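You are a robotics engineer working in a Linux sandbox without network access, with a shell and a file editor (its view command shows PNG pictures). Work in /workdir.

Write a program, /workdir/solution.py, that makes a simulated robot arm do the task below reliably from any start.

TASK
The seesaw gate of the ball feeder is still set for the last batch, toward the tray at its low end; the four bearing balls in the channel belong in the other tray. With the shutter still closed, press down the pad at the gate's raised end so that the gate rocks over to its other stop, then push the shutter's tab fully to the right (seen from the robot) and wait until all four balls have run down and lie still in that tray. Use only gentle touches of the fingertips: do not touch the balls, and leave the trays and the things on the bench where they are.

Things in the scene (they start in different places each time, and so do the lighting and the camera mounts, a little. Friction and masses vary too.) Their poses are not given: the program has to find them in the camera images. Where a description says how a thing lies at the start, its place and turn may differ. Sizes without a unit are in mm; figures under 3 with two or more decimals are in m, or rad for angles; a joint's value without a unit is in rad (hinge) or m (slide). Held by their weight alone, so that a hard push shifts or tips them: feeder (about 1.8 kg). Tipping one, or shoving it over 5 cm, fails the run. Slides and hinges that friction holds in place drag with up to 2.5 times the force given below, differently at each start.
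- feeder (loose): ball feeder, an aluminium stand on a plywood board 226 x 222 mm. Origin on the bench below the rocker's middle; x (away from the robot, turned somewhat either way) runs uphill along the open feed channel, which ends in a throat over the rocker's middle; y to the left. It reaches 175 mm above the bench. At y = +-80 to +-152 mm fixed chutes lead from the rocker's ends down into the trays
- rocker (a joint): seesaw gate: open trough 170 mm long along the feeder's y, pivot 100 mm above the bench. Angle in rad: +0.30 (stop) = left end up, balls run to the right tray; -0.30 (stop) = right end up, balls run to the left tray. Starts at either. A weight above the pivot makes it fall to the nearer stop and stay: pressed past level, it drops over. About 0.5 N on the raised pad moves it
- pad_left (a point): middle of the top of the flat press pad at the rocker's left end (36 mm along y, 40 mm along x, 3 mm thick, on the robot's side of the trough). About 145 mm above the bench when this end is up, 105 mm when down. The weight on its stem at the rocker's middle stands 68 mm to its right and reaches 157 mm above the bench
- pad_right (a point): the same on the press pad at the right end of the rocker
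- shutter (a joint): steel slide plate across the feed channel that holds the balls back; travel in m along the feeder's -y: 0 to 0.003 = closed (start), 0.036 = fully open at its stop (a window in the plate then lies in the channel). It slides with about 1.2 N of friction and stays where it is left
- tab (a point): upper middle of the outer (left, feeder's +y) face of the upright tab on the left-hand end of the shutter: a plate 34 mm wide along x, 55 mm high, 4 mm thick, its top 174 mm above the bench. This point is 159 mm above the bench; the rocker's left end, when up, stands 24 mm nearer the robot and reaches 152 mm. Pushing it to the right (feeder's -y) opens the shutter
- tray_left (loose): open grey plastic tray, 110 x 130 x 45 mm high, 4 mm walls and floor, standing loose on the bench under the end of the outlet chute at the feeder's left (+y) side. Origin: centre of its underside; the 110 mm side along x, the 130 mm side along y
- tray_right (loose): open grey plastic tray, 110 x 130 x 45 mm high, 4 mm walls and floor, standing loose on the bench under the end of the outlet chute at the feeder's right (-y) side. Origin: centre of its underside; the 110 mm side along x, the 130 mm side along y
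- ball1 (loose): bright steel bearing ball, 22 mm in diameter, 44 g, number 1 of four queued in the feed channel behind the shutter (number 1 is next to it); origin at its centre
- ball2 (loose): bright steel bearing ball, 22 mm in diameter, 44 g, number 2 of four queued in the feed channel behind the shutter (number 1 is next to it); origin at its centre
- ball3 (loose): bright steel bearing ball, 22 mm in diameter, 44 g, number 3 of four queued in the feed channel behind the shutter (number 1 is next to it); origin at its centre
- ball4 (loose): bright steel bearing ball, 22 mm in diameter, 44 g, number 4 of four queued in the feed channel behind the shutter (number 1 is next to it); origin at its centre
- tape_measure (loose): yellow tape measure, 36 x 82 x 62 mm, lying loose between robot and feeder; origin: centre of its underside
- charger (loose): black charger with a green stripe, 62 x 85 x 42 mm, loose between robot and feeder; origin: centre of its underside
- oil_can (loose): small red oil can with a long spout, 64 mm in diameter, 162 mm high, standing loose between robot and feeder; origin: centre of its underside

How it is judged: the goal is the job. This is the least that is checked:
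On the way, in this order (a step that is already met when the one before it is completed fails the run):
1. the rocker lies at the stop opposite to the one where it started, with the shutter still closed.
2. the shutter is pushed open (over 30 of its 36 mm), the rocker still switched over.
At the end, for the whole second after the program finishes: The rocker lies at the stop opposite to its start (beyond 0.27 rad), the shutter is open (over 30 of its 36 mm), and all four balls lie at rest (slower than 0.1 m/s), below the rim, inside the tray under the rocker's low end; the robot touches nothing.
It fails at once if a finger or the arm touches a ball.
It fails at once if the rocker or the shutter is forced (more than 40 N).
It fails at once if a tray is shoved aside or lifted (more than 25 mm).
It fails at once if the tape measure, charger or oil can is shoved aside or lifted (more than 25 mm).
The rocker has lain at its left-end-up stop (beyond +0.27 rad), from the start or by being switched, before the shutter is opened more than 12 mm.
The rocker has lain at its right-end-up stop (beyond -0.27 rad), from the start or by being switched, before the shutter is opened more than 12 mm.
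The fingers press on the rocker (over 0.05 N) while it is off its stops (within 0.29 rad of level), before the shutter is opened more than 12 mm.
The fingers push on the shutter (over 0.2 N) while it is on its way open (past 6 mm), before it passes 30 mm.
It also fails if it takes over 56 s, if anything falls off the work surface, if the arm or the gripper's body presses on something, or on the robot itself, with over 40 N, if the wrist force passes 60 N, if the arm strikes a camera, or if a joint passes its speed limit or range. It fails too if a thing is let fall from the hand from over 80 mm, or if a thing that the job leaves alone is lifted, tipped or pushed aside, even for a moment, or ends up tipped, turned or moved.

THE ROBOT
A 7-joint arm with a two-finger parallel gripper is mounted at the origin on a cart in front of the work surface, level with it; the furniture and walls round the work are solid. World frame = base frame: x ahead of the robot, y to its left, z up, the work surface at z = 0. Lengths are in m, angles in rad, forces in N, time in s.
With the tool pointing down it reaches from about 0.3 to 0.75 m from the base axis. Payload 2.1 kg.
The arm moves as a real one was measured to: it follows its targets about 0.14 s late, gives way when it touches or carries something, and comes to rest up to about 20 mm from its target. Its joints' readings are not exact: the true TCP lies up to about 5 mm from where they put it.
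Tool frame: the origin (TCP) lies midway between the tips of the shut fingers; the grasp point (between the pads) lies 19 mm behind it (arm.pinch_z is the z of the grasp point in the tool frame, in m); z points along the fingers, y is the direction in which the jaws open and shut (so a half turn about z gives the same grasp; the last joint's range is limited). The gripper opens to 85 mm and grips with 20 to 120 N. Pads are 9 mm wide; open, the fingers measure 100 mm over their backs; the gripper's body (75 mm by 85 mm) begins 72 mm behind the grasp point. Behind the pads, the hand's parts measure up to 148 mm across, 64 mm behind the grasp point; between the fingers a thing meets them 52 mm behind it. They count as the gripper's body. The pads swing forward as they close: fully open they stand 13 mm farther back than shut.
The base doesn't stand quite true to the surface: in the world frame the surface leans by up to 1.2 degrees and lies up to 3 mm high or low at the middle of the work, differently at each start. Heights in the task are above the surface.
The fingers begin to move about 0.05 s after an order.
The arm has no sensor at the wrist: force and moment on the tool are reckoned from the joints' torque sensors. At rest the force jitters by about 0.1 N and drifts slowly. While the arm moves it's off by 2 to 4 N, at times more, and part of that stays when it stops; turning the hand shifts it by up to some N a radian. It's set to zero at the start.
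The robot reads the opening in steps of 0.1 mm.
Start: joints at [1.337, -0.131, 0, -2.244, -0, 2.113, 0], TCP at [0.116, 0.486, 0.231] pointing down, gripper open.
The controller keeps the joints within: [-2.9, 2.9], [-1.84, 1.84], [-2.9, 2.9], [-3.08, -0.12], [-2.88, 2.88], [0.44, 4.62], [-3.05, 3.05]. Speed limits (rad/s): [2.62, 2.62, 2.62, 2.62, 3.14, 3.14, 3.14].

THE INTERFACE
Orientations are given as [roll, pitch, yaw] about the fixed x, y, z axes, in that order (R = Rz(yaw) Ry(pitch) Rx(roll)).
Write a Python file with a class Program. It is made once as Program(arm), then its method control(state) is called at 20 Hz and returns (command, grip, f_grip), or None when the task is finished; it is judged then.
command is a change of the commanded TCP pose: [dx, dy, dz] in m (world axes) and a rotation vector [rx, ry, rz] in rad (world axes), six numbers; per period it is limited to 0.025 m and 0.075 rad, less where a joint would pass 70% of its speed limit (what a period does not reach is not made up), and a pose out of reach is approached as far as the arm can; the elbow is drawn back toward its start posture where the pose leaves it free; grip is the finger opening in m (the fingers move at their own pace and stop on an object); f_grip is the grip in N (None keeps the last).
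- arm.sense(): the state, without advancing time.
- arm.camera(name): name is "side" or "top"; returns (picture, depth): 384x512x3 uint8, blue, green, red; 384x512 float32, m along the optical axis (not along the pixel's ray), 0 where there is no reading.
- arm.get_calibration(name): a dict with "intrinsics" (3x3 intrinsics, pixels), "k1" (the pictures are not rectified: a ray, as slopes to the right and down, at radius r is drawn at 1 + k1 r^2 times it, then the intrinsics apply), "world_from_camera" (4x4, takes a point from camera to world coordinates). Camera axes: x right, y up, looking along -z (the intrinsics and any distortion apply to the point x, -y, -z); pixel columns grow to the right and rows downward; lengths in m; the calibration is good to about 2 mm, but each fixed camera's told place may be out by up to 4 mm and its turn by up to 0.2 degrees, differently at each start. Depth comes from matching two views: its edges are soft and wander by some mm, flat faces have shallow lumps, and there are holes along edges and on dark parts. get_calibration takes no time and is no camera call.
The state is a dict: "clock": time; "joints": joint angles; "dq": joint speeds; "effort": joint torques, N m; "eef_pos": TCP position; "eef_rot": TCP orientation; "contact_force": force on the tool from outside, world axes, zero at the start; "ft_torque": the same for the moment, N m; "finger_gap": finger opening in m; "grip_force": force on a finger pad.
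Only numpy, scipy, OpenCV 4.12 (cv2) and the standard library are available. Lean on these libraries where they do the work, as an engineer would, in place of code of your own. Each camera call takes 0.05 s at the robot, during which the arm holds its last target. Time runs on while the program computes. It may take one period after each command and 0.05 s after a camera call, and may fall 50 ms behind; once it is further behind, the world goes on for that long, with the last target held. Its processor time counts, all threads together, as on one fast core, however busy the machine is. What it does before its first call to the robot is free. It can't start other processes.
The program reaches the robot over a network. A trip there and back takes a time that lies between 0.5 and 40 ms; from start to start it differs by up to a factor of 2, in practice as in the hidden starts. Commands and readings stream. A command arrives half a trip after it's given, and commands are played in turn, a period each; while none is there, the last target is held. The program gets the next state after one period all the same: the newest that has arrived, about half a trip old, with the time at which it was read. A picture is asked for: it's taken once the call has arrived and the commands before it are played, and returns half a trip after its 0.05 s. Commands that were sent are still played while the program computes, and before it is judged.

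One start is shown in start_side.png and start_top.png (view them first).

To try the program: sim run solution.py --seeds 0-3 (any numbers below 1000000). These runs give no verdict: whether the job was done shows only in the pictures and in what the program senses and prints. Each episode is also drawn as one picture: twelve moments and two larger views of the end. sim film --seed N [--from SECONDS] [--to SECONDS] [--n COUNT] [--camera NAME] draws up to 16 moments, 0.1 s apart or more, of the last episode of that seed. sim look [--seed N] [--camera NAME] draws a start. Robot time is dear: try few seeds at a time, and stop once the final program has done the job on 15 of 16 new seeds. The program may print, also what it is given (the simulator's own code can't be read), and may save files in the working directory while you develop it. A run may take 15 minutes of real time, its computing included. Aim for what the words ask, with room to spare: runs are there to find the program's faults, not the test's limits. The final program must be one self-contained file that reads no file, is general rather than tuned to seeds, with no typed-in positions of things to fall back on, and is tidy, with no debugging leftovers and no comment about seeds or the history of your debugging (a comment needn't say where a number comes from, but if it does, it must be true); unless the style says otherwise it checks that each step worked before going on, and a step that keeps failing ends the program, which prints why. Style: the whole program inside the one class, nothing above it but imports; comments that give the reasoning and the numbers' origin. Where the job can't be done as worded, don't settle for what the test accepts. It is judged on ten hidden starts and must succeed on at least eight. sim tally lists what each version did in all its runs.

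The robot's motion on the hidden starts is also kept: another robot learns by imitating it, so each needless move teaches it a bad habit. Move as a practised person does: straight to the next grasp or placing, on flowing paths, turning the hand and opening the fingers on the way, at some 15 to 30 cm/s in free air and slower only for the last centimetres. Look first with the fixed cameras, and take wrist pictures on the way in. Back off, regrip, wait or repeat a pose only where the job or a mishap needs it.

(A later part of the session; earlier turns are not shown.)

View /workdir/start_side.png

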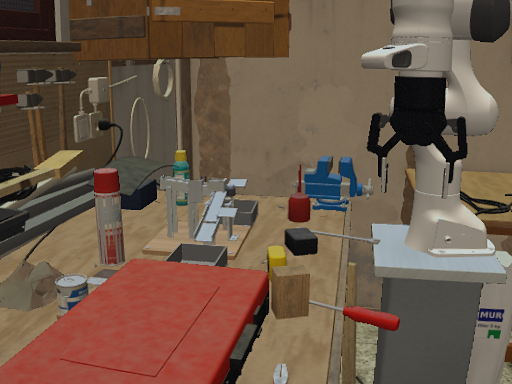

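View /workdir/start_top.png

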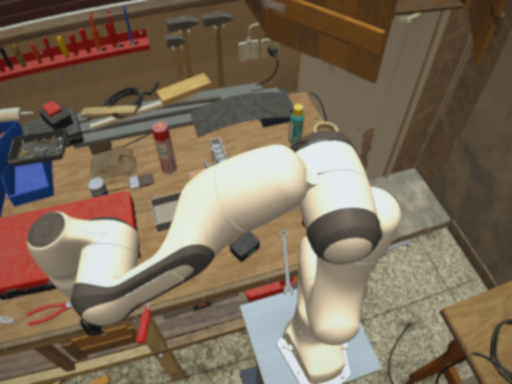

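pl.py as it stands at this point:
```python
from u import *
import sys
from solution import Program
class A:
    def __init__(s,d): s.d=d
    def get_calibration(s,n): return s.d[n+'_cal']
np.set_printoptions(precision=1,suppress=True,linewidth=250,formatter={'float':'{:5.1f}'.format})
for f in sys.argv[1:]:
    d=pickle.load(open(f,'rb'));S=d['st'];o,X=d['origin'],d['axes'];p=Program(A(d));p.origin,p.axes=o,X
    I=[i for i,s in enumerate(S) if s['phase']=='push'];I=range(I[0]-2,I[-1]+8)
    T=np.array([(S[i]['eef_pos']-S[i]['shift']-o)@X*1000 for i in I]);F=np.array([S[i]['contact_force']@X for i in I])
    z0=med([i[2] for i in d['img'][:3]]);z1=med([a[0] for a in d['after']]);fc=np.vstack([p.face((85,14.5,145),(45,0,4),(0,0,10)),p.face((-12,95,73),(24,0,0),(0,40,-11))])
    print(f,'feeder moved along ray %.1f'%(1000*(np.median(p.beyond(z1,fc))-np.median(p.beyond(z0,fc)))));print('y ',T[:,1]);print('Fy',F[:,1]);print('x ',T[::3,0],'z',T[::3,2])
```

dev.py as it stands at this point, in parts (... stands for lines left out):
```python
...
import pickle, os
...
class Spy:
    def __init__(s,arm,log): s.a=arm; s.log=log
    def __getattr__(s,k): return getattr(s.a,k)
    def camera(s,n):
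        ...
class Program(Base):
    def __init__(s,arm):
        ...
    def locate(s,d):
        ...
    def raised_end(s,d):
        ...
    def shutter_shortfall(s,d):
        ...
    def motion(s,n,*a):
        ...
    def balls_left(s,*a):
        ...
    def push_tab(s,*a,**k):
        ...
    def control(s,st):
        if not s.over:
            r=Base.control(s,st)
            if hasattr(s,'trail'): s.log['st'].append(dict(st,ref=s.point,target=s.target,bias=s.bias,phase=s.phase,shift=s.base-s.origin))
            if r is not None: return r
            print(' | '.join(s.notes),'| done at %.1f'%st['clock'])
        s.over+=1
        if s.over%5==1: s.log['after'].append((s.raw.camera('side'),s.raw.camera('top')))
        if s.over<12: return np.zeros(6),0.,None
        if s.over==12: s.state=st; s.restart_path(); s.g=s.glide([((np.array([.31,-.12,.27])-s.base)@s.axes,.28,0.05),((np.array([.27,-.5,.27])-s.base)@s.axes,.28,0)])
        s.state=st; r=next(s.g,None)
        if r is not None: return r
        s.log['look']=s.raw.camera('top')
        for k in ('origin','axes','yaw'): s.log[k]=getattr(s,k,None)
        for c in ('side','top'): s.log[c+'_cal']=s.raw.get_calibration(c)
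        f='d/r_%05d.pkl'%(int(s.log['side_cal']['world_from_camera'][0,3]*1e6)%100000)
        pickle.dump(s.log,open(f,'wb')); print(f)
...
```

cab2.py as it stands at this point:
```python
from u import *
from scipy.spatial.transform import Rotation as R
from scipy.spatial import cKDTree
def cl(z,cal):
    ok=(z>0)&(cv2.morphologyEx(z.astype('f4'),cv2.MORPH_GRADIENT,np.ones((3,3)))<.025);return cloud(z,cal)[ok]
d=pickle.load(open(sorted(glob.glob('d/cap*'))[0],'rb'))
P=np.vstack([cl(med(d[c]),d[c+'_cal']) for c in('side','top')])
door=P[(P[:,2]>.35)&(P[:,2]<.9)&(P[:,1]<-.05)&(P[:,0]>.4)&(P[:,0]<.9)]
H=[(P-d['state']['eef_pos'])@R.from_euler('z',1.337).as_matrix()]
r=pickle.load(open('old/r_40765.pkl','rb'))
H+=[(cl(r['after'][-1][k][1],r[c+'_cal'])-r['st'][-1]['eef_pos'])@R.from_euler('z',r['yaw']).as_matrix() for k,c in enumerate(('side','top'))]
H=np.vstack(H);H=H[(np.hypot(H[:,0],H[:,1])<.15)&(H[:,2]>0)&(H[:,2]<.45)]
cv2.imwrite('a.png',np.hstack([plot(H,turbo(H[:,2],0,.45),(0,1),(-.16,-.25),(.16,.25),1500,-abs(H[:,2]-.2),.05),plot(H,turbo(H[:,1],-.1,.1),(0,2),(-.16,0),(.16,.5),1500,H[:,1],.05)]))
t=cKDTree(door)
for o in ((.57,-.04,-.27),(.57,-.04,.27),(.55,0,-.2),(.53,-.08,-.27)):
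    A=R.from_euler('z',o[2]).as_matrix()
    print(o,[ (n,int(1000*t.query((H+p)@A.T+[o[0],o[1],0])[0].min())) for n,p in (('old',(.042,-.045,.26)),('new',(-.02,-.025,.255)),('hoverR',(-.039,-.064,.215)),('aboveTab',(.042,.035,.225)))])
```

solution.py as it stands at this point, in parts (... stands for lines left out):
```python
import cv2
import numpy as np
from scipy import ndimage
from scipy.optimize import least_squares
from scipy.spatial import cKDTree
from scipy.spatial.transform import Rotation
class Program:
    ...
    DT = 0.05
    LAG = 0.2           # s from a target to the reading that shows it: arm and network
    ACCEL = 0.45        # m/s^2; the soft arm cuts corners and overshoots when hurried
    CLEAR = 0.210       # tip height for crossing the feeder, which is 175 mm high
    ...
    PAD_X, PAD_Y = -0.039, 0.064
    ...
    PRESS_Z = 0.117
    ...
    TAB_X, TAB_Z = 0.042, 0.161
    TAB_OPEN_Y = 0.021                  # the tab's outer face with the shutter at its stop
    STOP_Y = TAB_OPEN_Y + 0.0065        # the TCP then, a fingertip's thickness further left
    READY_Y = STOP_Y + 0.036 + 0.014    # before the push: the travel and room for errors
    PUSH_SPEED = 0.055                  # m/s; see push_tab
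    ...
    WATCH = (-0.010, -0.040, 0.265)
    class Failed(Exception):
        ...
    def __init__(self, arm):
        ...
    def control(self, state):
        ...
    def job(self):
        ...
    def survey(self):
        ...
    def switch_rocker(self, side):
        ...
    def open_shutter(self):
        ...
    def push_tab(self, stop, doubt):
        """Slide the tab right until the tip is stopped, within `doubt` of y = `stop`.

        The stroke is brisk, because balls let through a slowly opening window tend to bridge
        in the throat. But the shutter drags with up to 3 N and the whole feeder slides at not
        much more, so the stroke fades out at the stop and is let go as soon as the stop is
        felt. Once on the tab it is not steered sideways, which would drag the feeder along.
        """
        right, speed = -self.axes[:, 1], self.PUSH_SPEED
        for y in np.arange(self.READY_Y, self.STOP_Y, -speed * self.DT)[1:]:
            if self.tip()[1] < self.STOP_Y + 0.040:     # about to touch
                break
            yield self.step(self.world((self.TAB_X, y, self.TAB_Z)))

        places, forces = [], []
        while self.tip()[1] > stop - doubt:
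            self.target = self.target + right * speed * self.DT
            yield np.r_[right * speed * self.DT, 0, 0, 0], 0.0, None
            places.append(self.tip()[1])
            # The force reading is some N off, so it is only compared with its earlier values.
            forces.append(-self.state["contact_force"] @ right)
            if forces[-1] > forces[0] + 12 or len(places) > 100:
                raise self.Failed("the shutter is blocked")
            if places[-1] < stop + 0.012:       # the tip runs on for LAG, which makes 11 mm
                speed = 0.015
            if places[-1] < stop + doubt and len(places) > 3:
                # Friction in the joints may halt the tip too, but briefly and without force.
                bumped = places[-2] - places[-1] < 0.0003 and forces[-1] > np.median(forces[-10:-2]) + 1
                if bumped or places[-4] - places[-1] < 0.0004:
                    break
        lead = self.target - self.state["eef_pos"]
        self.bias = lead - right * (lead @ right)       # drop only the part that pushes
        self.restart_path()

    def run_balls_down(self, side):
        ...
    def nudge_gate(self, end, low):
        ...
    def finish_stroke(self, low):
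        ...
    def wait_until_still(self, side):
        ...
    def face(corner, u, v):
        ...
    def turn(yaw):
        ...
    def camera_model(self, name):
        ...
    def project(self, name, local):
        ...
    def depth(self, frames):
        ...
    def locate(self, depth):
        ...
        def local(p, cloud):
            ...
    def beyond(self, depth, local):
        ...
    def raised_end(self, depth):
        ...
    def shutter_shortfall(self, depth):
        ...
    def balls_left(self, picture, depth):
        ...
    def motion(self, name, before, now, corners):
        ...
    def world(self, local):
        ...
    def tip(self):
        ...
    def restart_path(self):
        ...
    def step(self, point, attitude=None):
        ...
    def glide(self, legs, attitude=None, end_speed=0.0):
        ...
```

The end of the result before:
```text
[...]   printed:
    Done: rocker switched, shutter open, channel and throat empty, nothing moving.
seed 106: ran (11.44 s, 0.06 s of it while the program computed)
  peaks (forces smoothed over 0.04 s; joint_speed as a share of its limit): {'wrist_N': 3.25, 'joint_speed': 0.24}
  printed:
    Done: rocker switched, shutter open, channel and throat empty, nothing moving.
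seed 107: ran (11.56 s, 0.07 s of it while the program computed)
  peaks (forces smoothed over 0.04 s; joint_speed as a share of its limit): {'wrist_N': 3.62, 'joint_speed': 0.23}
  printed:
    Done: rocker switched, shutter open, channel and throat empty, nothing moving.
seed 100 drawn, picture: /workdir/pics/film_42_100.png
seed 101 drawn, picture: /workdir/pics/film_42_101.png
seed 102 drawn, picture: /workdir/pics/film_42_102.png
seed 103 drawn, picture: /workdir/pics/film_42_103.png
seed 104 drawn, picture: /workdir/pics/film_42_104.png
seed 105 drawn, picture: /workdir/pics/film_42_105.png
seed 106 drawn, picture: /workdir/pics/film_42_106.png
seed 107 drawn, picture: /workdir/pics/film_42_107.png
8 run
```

```bash
cd /workdir; cat > end.py <<'E'
import cv2,numpy as np,sys,glob
r=[]
for n in range(int(sys.argv[1]),int(sys.argv[2])):
    im=cv2.imread(glob.glob('pics/film_*_%d.png'%n)[0])
    z=lambda a,f:cv2.resize(a,(420,360),interpolation=cv2.INTER_CUBIC)
    a=np.hstack([z(im[80:170,85:190],4)[:,60:360],z(im[675+160:675+280,200:340],3)[:,:380],z(im[675+185:675+305,815:955],3)[:,20:360]]);cv2.putText(a,str(n),(5,20),0,.7,(255,255,255),2);r.append(a)
cv2.imwrite('a.png',np.vstack([np.hstack(r[i:i+2]) for i in range(0,len(r),2)]))
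E
python3 end.py 100 108
```

View /workdir/a.png

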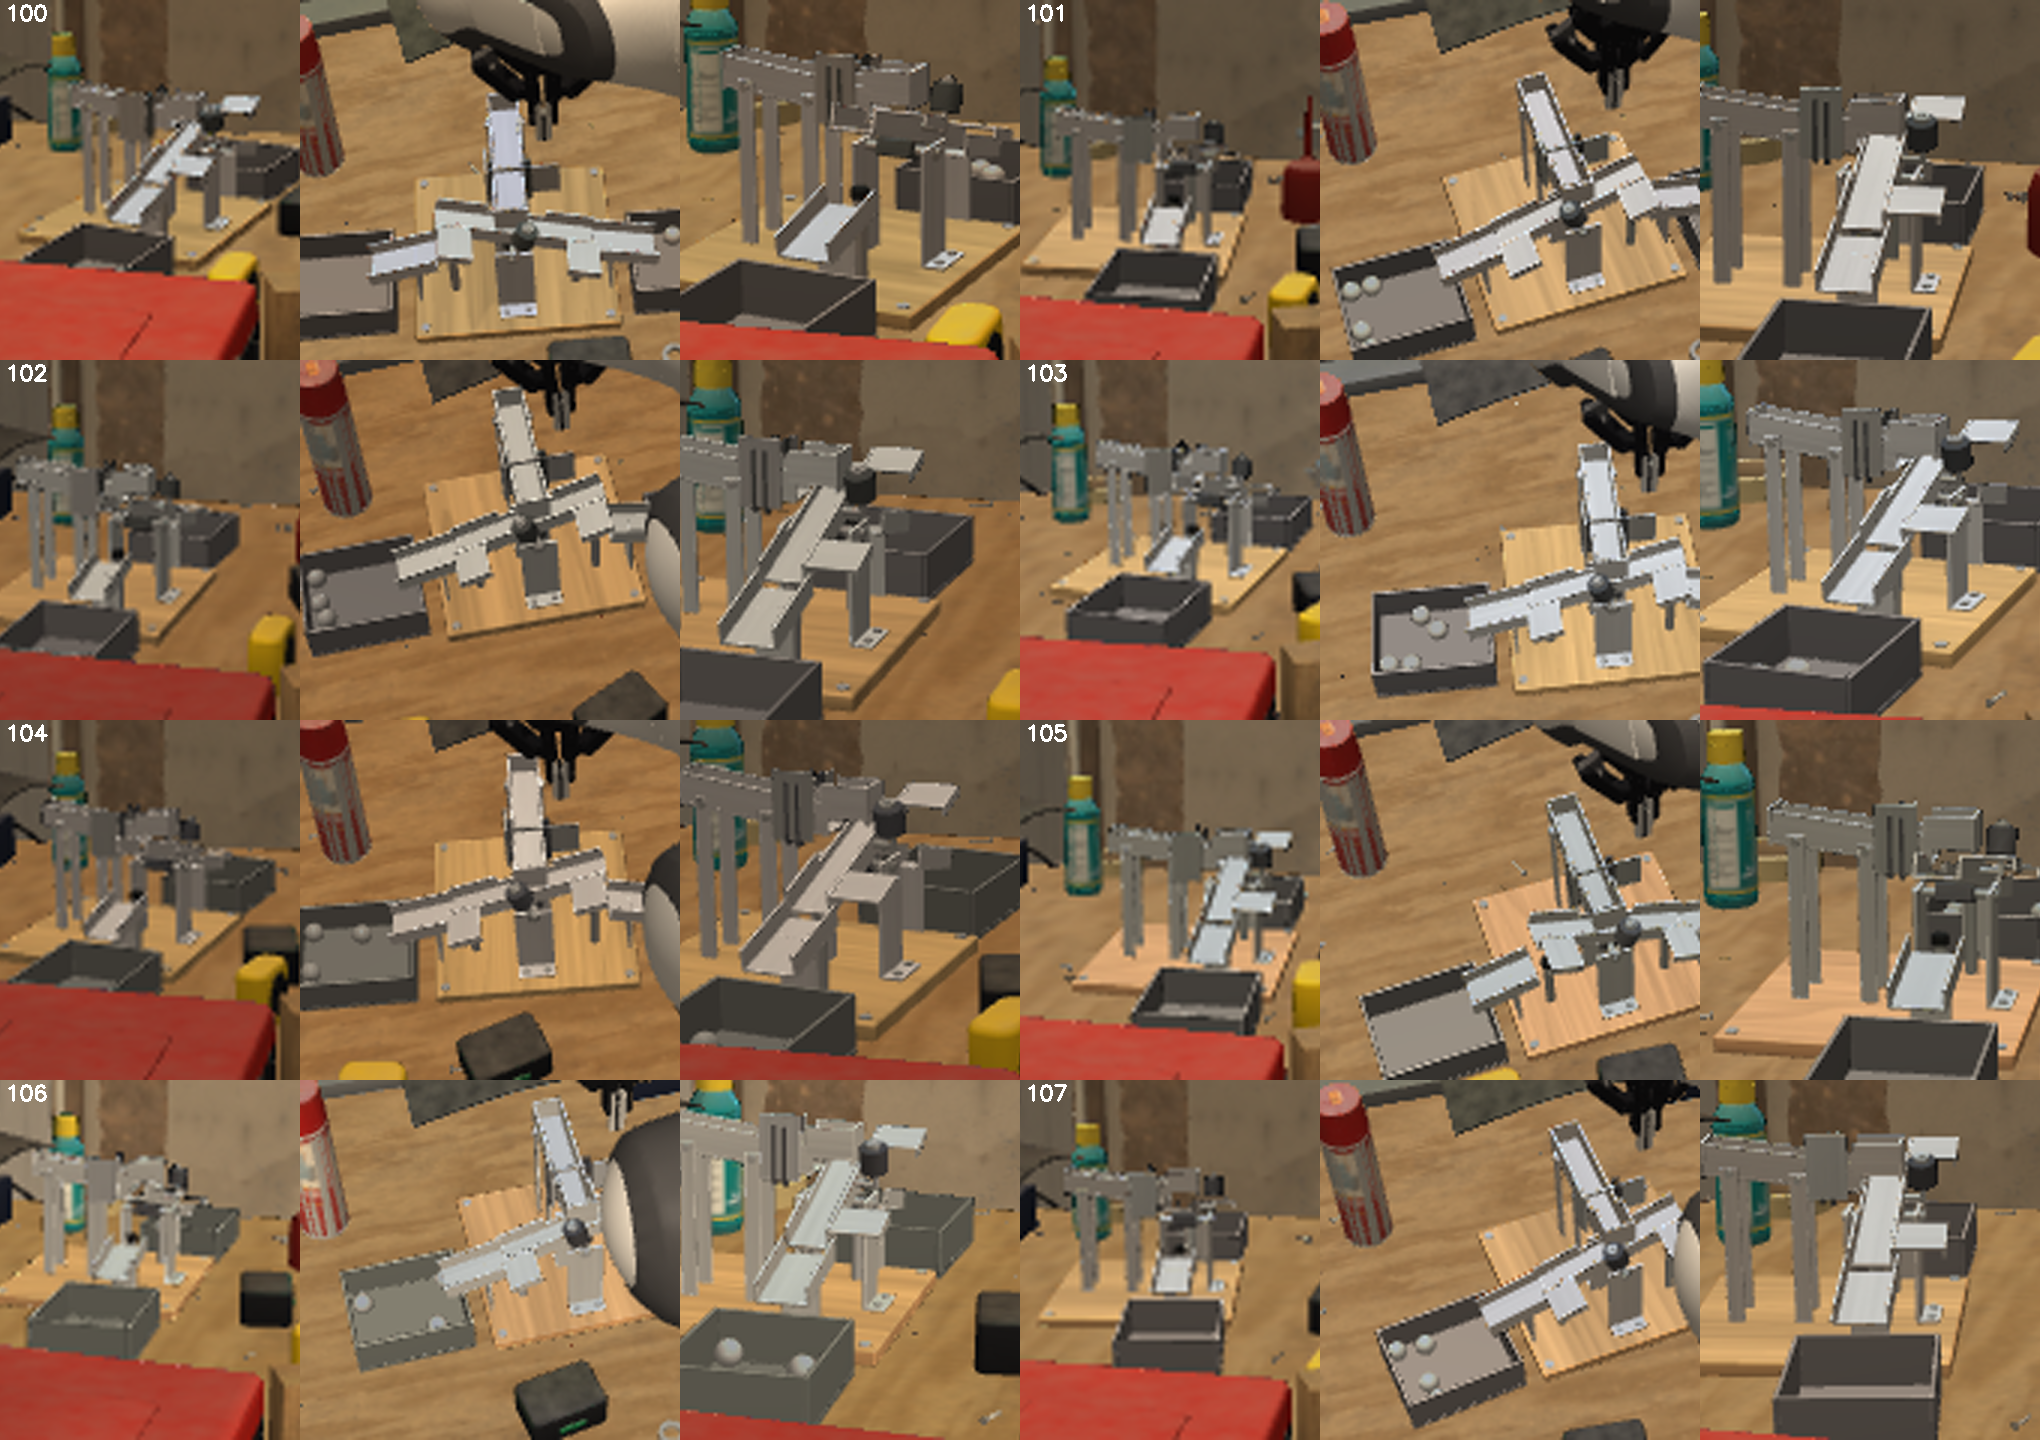

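```bash
cd /workdir; python3 -c "
import cv2,numpy as np
r=[cv2.resize(cv2.imread('pics/film_42_%s.png'%n)[675+215:675+285,180:280],None,fx=6,fy=6,interpolation=cv2.INTER_LANCZOS4) for n in (101,102,103,104,106,107)]
cv2.imwrite('b.png',cv2.convertScaleAbs(np.vstack([np.hstack(r[:3]),np.hstack(r[3:])]),alpha=1.4))"
python3 - <<'E'
s=open('dev.py').read()
a=s.index("        if s.over==12");b=s.index("        for k in ('origin'")
open('dev.py','w').write(s[:a]+s[b:])
E
python3 dev.py; rm d/r_*; sim run trial.py --seeds 107-107; python3 pl.py d/r_*
```

View /workdir/b.png

```text
seed 107: ran (12.63 s, 0.07 s of it while the program computed)
  peaks (forces smoothed over 0.04 s; joint_speed as a share of its limit): {'wrist_N': 3.62, 'joint_speed': 0.23}
  printed:
    pose [ 0.535  0.013 -0.   ] 0.11 match 0.86
    Done: rocker switched, shutter open, channel and throat empty, nothing moving.
    end 1 (n179 0.01 0.98) | end -1 (n190 1.00 0.00) | stop y 23.1 t 6.8 | short 1.1 | s0 | t0 | s0 | t0 | s0 | t0 | chan False 0.00 0.063 | end -1 (n190 1.00 0.00) | done at 9.9
    d/r_29258.pkl
seed 107 drawn, picture: /workdir/pics/film_43_107.png
1 run
d/r_29258.pkl feeder moved along ray 0.9
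y  [ 91.4  91.1  89.3  79.4  76.2  73.3  71.0  69.2  68.0  66.9  65.3  62.8  59.7  56.6  54.3  52.4  50.7  48.9  47.0  44.8  42.3  39.7  36.9  34.0  31.1  28.6  26.6  25.2  24.3  23.8  23.4  23.1  23.1  23.2  23.4  23.4  23.7  24.5]
Fy [  1.5   3.1   2.8   2.8   2.3   2.6   1.6   1.6   1.2   1.5   2.0   3.2   3.3   5.4   5.3   6.3   6.6   5.8   6.2   4.9   3.5   3.8   5.2   5.2   5.4   5.1   4.9   5.4   5.9   6.3   6.3   7.3   7.0   4.9   3.1   2.5   2.2   0.8]
x  [ 28.2  44.4  45.0  45.7  45.7  45.7  45.8  45.8  45.7  45.7  45.7  45.7  45.0] z [165.4 156.0 157.7 158.3 158.2 158.1 158.1 158.1 158.1 158.1 158.1 158.1 159.5]
```

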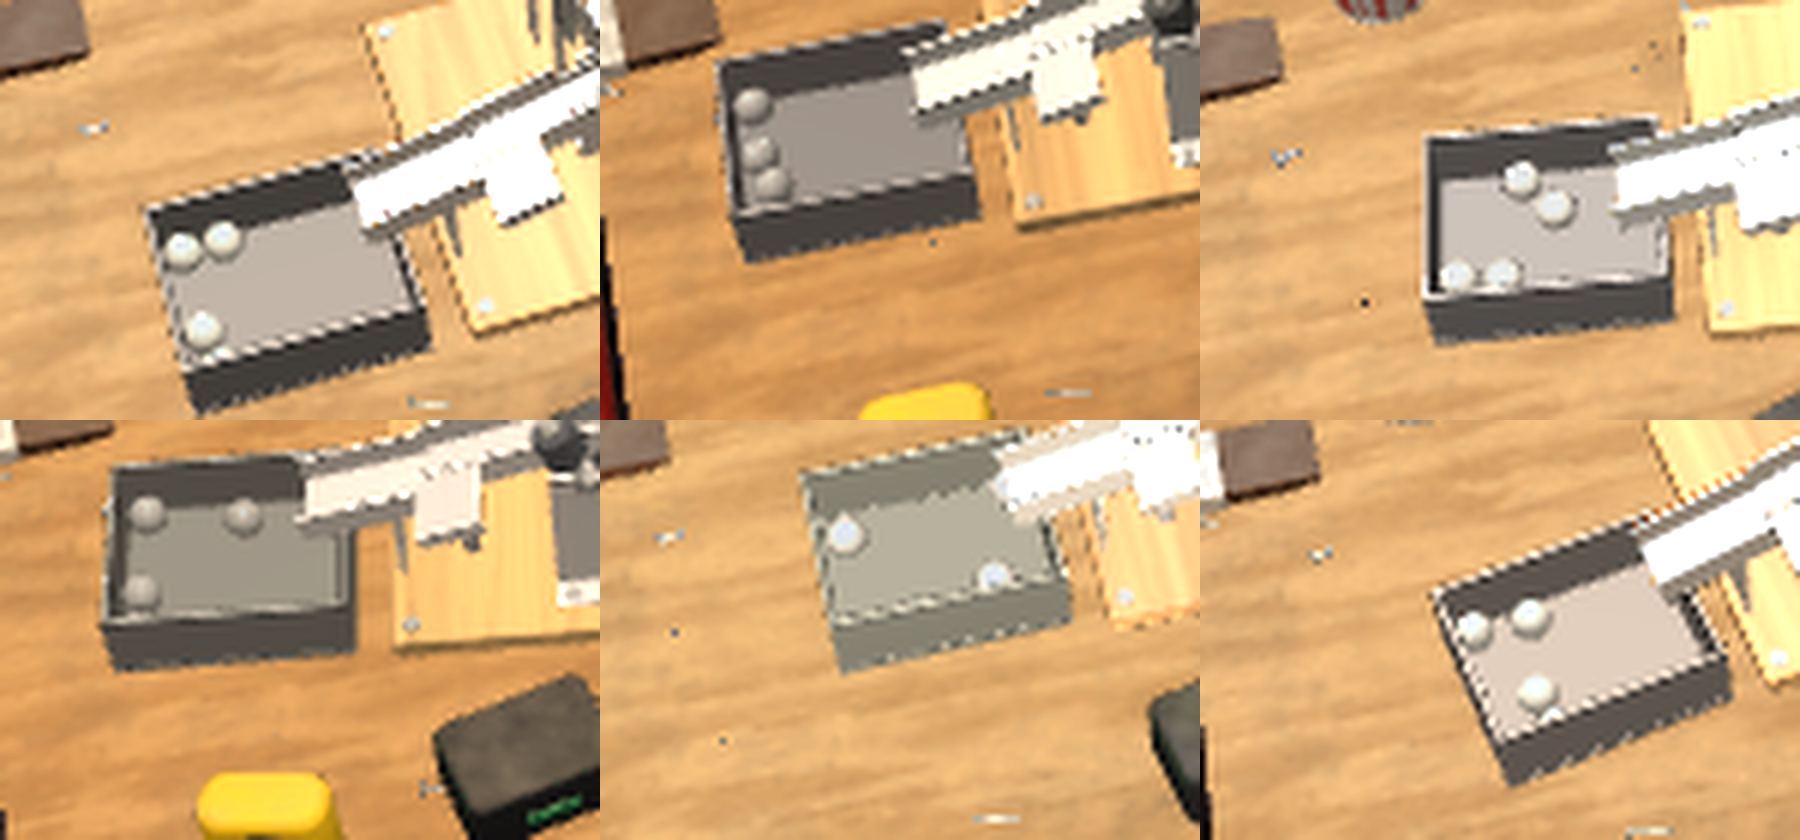

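```bash
cd /workdir; sed -i 's/places\[-2\] - places\[-1\] < 0.0003 and/places[-2] - places[-1] < 0.0001 and/' solution.py; grep -n "bumped =" solution.py; sim run solution.py --seeds 200-207 | grep -v drawn; python3 end.py 200 208
```

View /workdir/a.png

```text
166:                bumped = places[-2] - places[-1] < 0.0001 and forces[-1] > np.median(forces[-10:-2]) + 1
seed 200: ran (12.7 s, 0.2 s of it while the program computed)
  peaks (forces smoothed over 0.04 s; joint_speed as a share of its limit): {'wrist_N': 4.52, 'joint_speed': 0.27}
  printed:
    Done: rocker switched, shutter open, channel and throat empty, nothing moving.
seed 201: ran (12.02 s, 0.12 s of it while the program computed)
  peaks (forces smoothed over 0.04 s; joint_speed as a share of its limit): {'wrist_N': 3.43, 'joint_speed': 0.23}
  printed:
    Done: rocker switched, shutter open, channel and throat empty, nothing moving.
seed 202: ran (11.52 s, 0.09 s of it while the program computed)
  peaks (forces smoothed over 0.04 s; joint_speed as a share of its limit): {'wrist_N': 3.42, 'joint_speed': 0.23}
  printed:
    Done: rocker switched, shutter open, channel and throat empty, nothing moving.
seed 203: ran (12.97 s, 0.07 s of it while the program computed)
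  peaks (forces smoothed over 0.04 s; joint_speed as a share of its limit): {'wrist_N': 4.47, 'joint_speed': 0.25}
  printed:
    Done: rocker switched, shutter open, channel and throat empty, nothing moving.
seed 204: ran (11.34 s, 0.1 s of it while the program computed)
  peaks (forces smoothed over 0.04 s; joint_speed as a share of its limit): {'wrist_N': 4.61, 'joint_speed': 0.24}
  printed:
    Done: rocker switched, shutter open, channel and throat empty, nothing moving.
seed 205: ran (12.45 s, 0.08 s of it while the program computed)
  peaks (forces smoothed over 0.04 s; joint_speed as a share of its limit): {'wrist_N': 4.55, 'joint_speed': 0.22}
  printed:
    Done: rocker switched, shutter open, channel and throat empty, nothing moving.
seed 206: ran (12.31 s, 0.1 s of it while the program computed)
  peaks (forces smoothed over 0.04 s; joint_speed as a share of its limit): {'wrist_N': 3.75, 'joint_speed': 0.26}
  printed:
    Done: rocker switched, shutter open, channel and throat empty, nothing moving.
seed 207: ran (13.17 s, 0.1 s of it while the program computed)
  peaks (forces smoothed over 0.04 s; joint_speed as a share of its limit): {'wrist_N': 3.46, 'joint_speed': 0.22}
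  printed:
    Done: rocker switched, shutter open, channel and throat empty, nothing moving.
8 run
```

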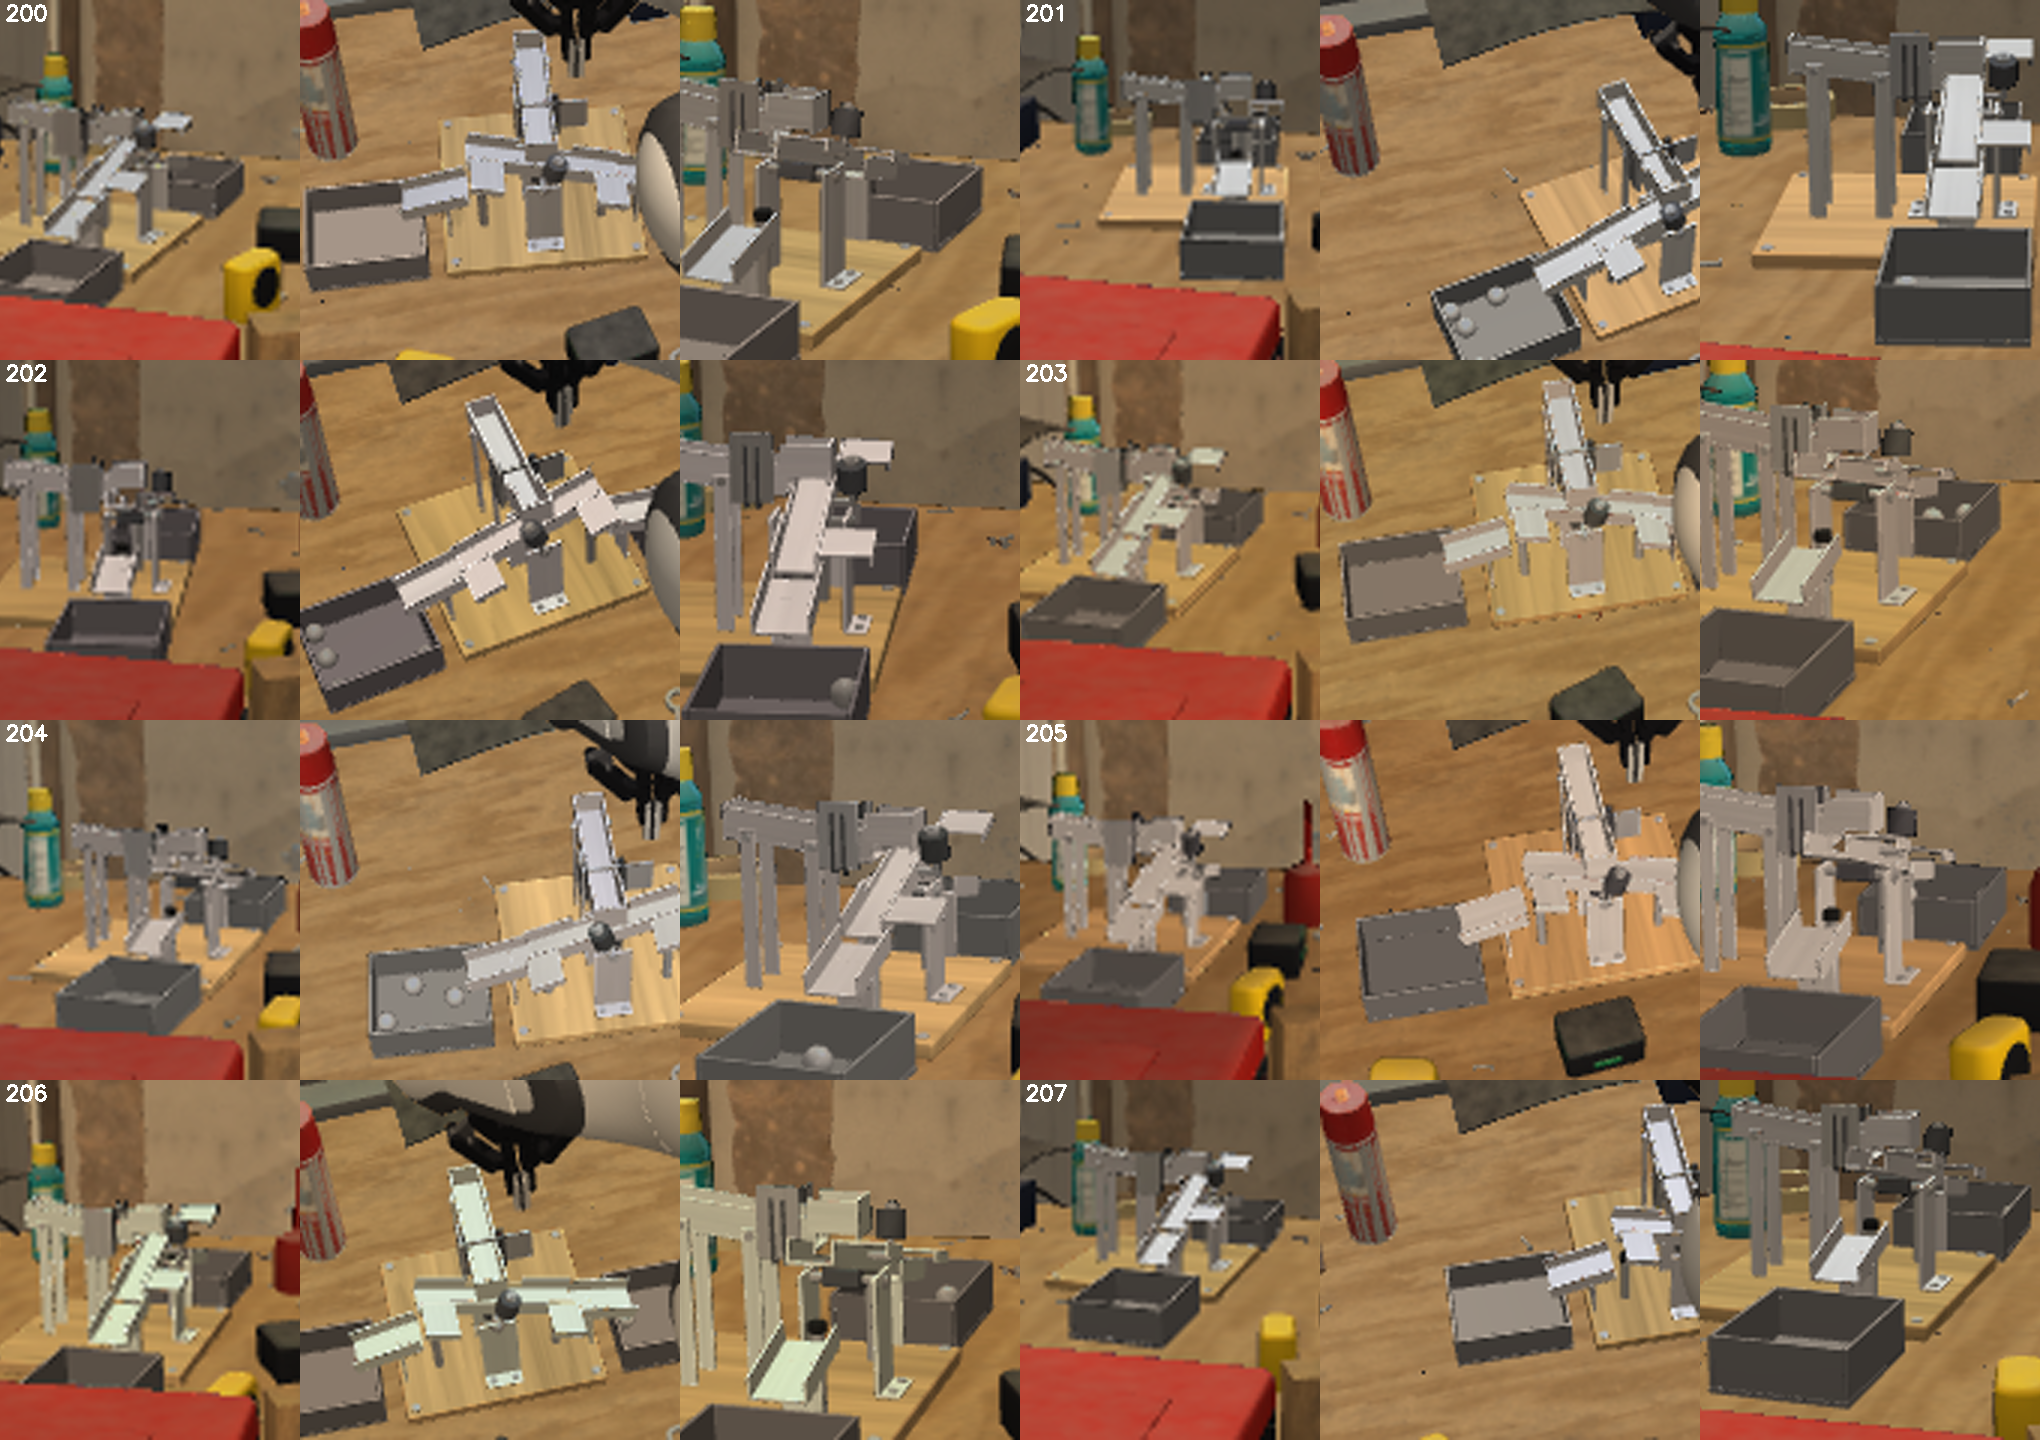

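```bash
cd /workdir; sim run solution.py --seeds 208-215 | grep -v drawn; python3 end.py 208 216; sim tally
```

View /workdir/a.png

```bash
cd /workdir; cp pics/film_*_207.png b.png
```

View /workdir/b.png

```text
seed 208: ran (12.5 s, 0.11 s of it while the program computed)
  peaks (forces smoothed over 0.04 s; joint_speed as a share of its limit): {'wrist_N': 4.09, 'joint_speed': 0.2}
  printed:
    Done: rocker switched, shutter open, channel and throat empty, nothing moving.
seed 209: ran (11.25 s, 0.09 s of it while the program computed)
  peaks (forces smoothed over 0.04 s; joint_speed as a share of its limit): {'wrist_N': 4.82, 'joint_speed': 0.23}
  printed:
    Done: rocker switched, shutter open, channel and throat empty, nothing moving.
seed 210: ran (11.4 s, 0.11 s of it while the program computed)
  peaks (forces smoothed over 0.04 s; joint_speed as a share of its limit): {'wrist_N': 3.88, 'joint_speed': 0.25}
  printed:
    Done: rocker switched, shutter open, channel and throat empty, nothing moving.
seed 211: ran (28.07 s, 0.07 s of it while the program computed)
  peaks (forces smoothed over 0.04 s; joint_speed as a share of its limit): {'wrist_N': 4.7, 'joint_speed': 0.21}
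  printed:
    Balls are stuck in the throat; nudging the gate.
    Balls are stuck in the throat; nudging the gate.
    Balls are stuck in the throat; nudging the gate.
    Done: rocker switched, shutter open, channel and throat empty, nothing moving.
seed 212: ran (12.84 s, 0.11 s of it while the program computed)
  peaks (forces smoothed over 0.04 s; joint_speed as a share of its limit): {'wrist_N': 3.91, 'joint_speed': 0.22}
  printed:
    Done: rocker switched, shutter open, channel and throat empty, nothing moving.
seed 213: ran (12.02 s, 0.15 s of it while the program computed)
  peaks (forces smoothed over 0.04 s; joint_speed as a share of its limit): {'wrist_N': 3.38, 'joint_speed': 0.24}
  printed:
    Done: rocker switched, shutter open, channel and throat empty, nothing moving.
seed 214: ran (12.92 s, 0.12 s of it while the program computed)
  peaks (forces smoothed over 0.04 s; joint_speed as a share of its limit): {'wrist_N': 4.94, 'joint_speed': 0.21}
  printed:
    Done: rocker switched, shutter open, channel and throat empty, nothing moving.
seed 215: ran (12.68 s, 0.13 s of it while the program computed)
  peaks (forces smoothed over 0.04 s; joint_speed as a share of its limit): {'wrist_N': 3.26, 'joint_speed': 0.22}
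  printed:
    Done: rocker switched, shutter open, channel and throat empty, nothing moving.
8 run
version 1, cap.py: 6 runs, on seeds 0-5; peak wrist force 0 N, highest fall 0 mm, largest shift of a thing to be left alone 0 mm
version 2, trial.py: 3 runs, on seeds 0-2; peak wrist force 9 N, highest fall 44 mm, largest shift of a thing to be left alone 3 mm
version 3, trial.py: 3 runs, on seeds 0-2; peak wrist force 6 N, highest fall 42 mm, largest shift of a thing to be left alone 2 mm
version 4, trial.py: 4 runs, on seeds 0-3; peak wrist force 5 N, highest fall 44 mm, largest shift of a thing to be left alone 2 mm
version 5, slow.py: 5 runs, on seeds 0-3,10; peak wrist force 5 N, highest fall 45 mm, largest shift of a thing to be left alone 3 mm
version 6, trial.py: 6 runs, on seeds 4-9; peak wrist force 5 N, highest fall 44 mm, largest shift of a thing to be left alone 4 mm
version 7, retry.py: 2 runs, on seeds 4-5; peak wrist force 25 N, highest fall 44 mm, largest shift of a thing to be left alone 3 mm
version 8, retry.py: 1 runs, on seeds 4; peak wrist force 4 N, highest fall 42 mm, largest shift of a thing to be left alone 4 mm
version 9, slow.py: 4 runs, on seeds 0-1,5,9; peak wrist force 4 N, highest fall 44 mm, largest shift of a thing to be left alone 4 mm
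version 10, solution.py: 8 runs, on seeds 100-107; peak wrist force 4 N, highest fall 44 mm, largest shift of a thing to be left alone 4 mm
version 11, trial.py: 1 runs, on seeds 107; peak wrist force 4 N, highest fall 41 mm, largest shift of a thing to be left alone 4 mm
version 12, solution.py as it stands: 16 runs, on seeds 200-215; peak wrist force 5 N, highest fall 44 mm, largest shift of a thing to be left alone 4 mm
```

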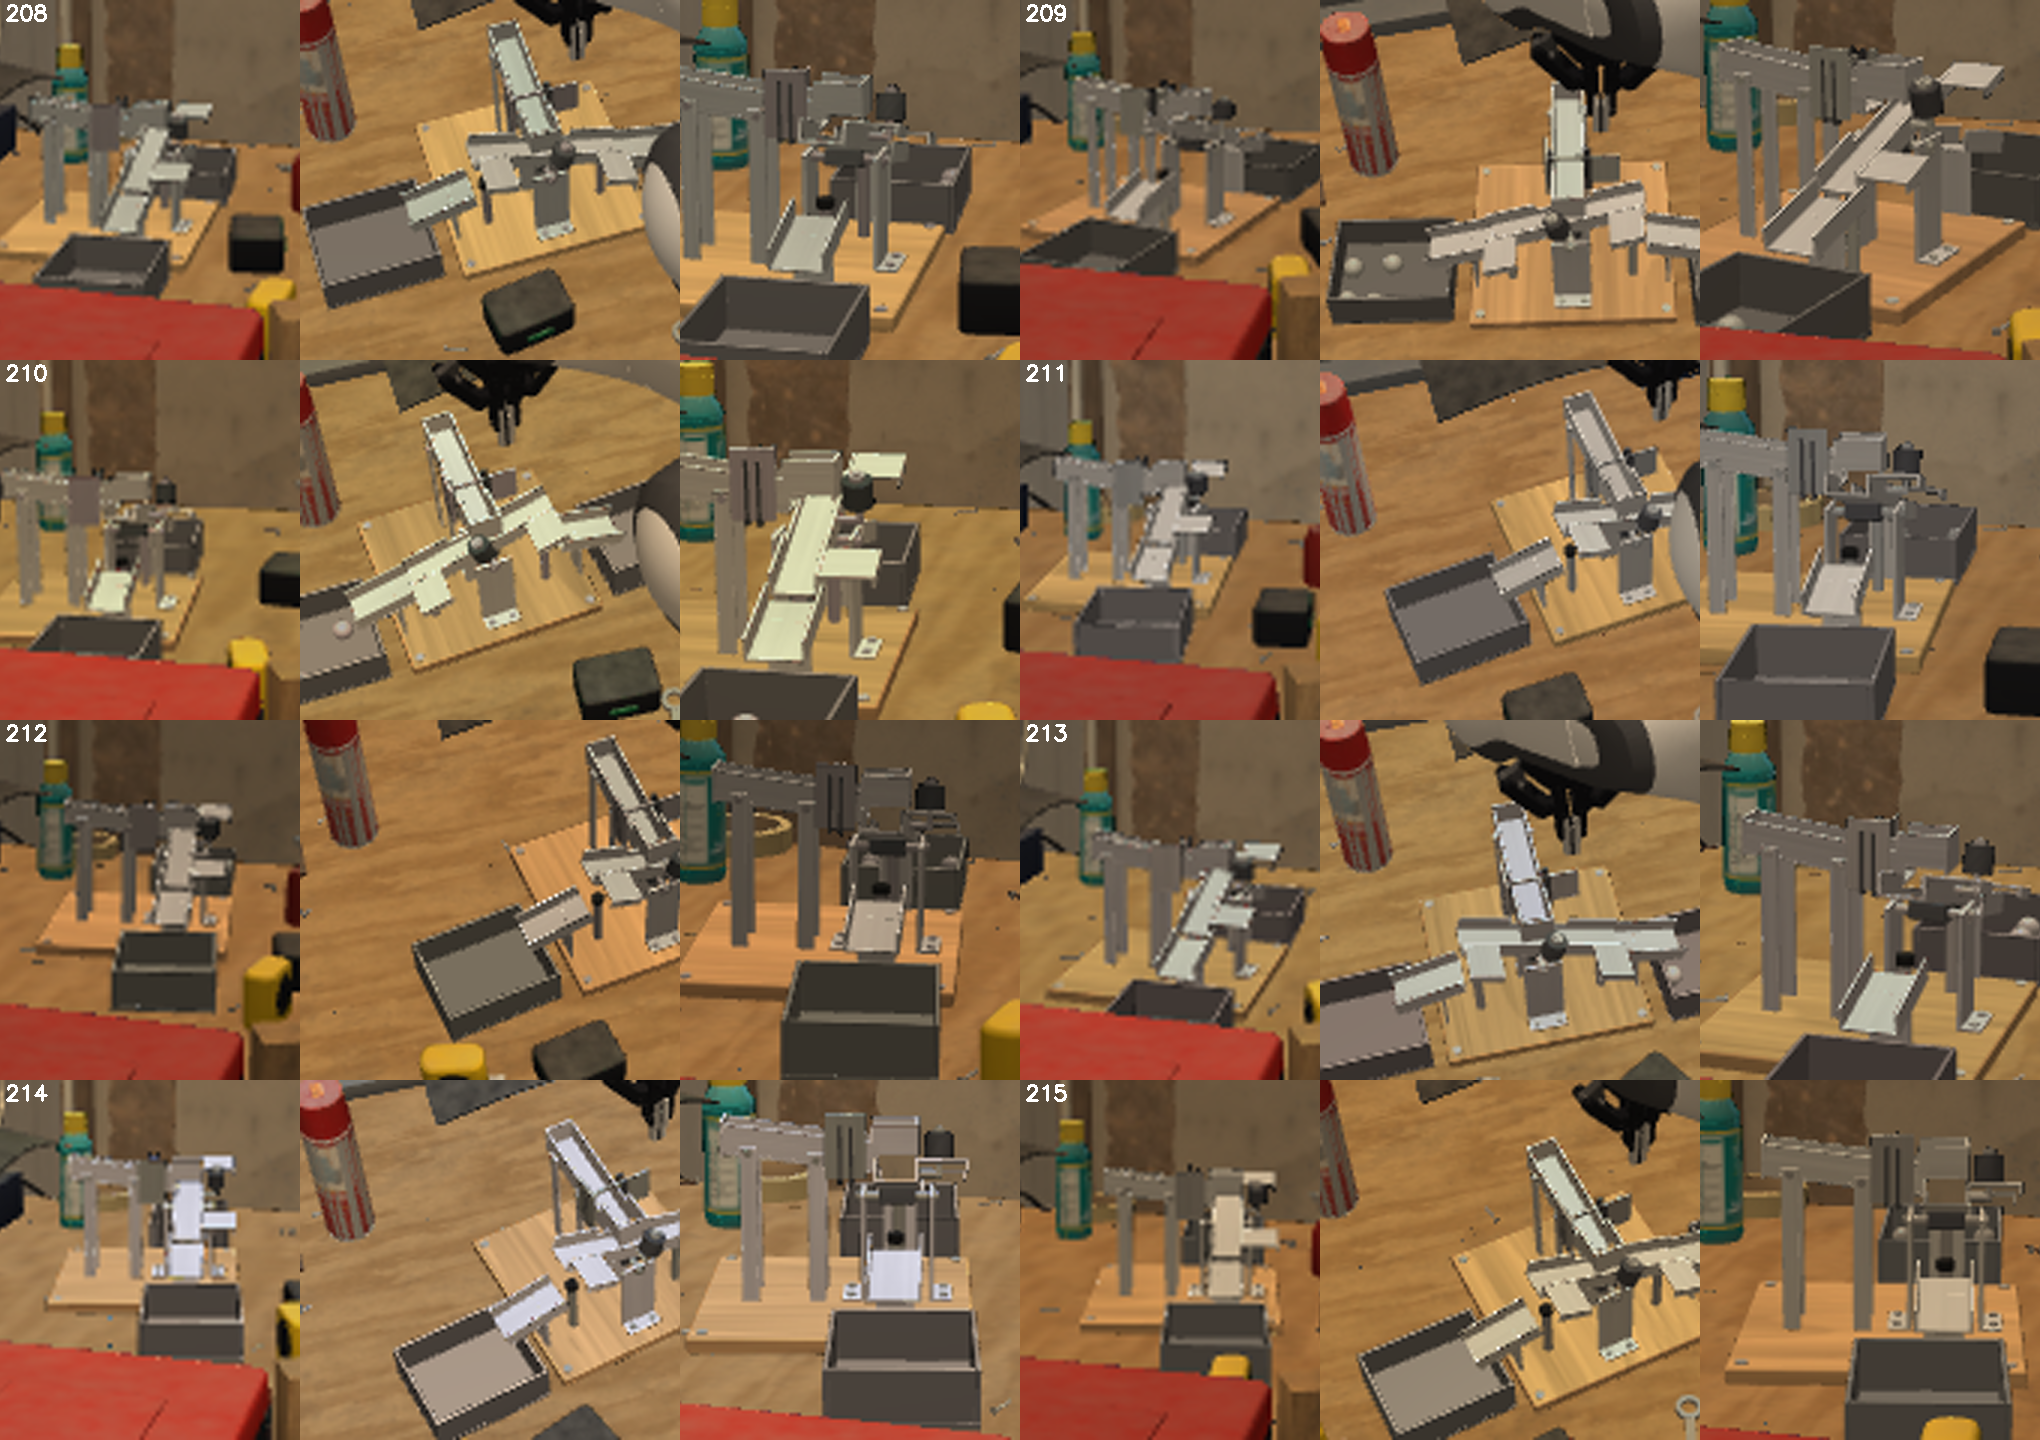

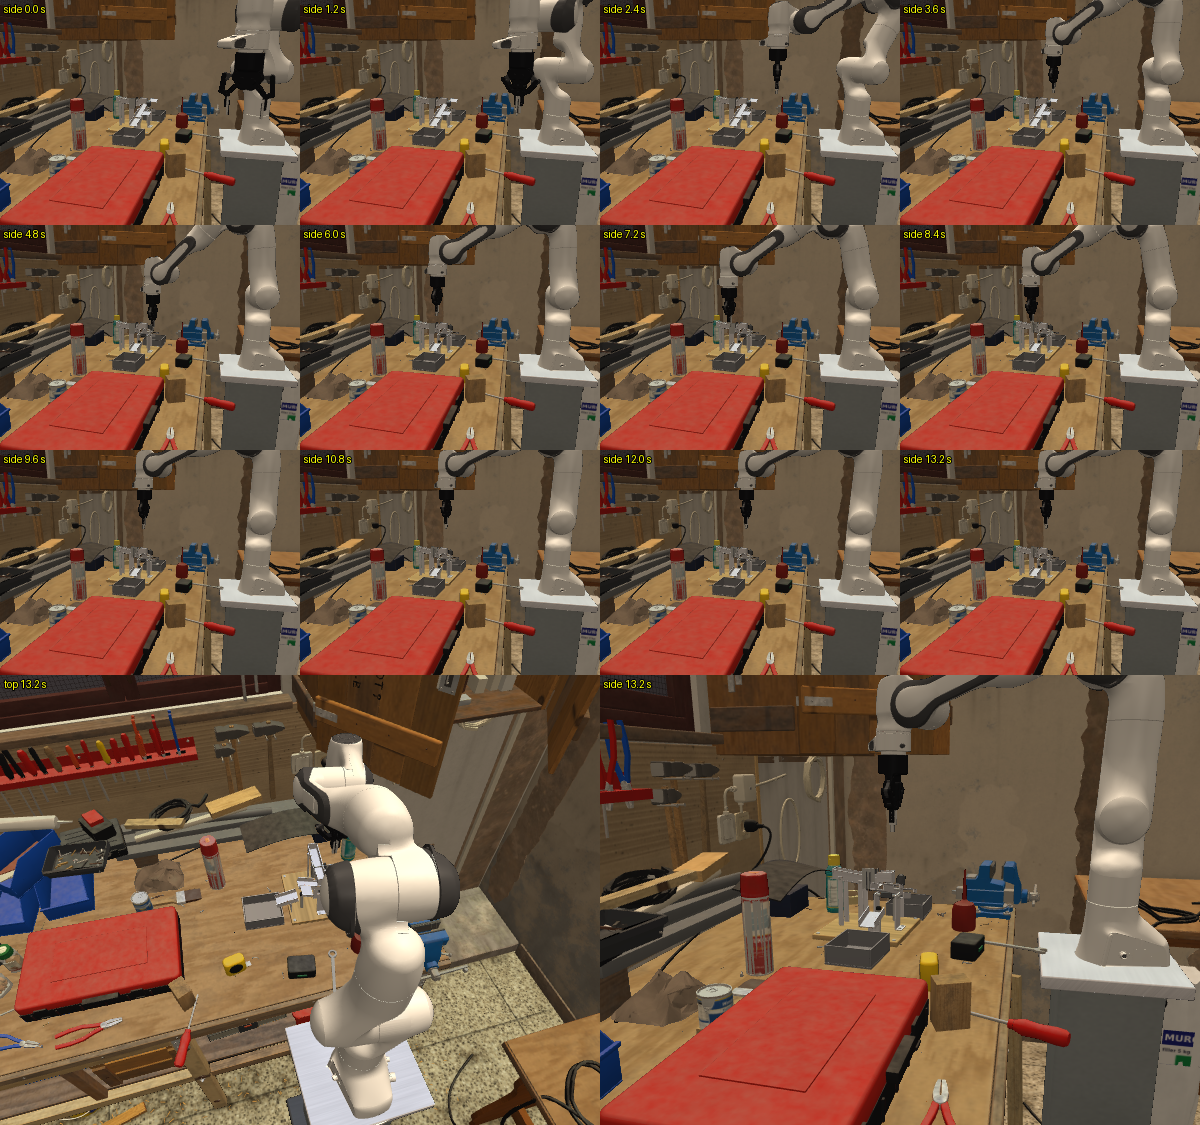

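```bash
cd /workdir; f=$(sim film --seed 211 --from 10.5 --to 27 --n 4 --camera top | sed 's/picture: //'); python3 -c "
import cv2,numpy as np
im=cv2.imread('$f');print(im.shape);h,w=im.shape[:2];n=w//300 if h<500 else 2;W=w//n;H=W*3//4
r=[cv2.resize(im[y:y+H,x:x+W][int(H*.36):int(H*.58),int(W*.42):int(W*.58)],(450,460),interpolation=cv2.INTER_CUBIC) for y in range(0,h,H) for x in range(0,w,W)][:4]
cv2.imwrite('b.png',np.hstack(r))"
sed -i "s/^for o in .*/for o in ((.55,-.08,-.2),(.56,-.09,0),(.57,-.1,.27),(.57,-.1,-.27)):/; s/('old',(.042,-.045,.26)),('new',(-.02,-.025,.255))/('watch',(-.01,-.04,.265))/" cab2.py; python3 cab2.py; grep -n -i "seed\|debug\|pickle\|open(" solution.py
```

View /workdir/b.png

```text
(900, 1200, 3)
(0.55, -0.08, -0.2) [('watch', 48), ('hoverR', 65), ('aboveTab', 68)]
(0.56, -0.09, 0) [('watch', 29), ('hoverR', 42), ('aboveTab', 67)]
(0.57, -0.1, 0.27) [('watch', 11), ('hoverR', 28), ('aboveTab', 69)]
(0.57, -0.1, -0.27) [('watch', 23), ('hoverR', 45), ('aboveTab', 39)]
```

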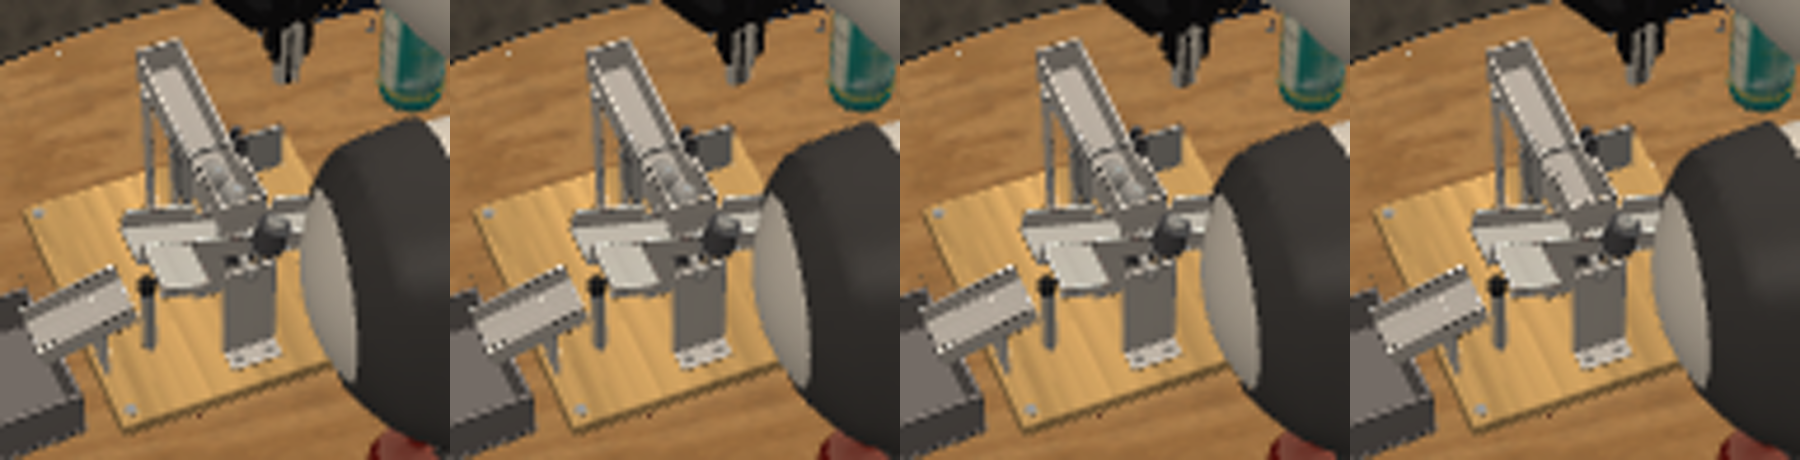

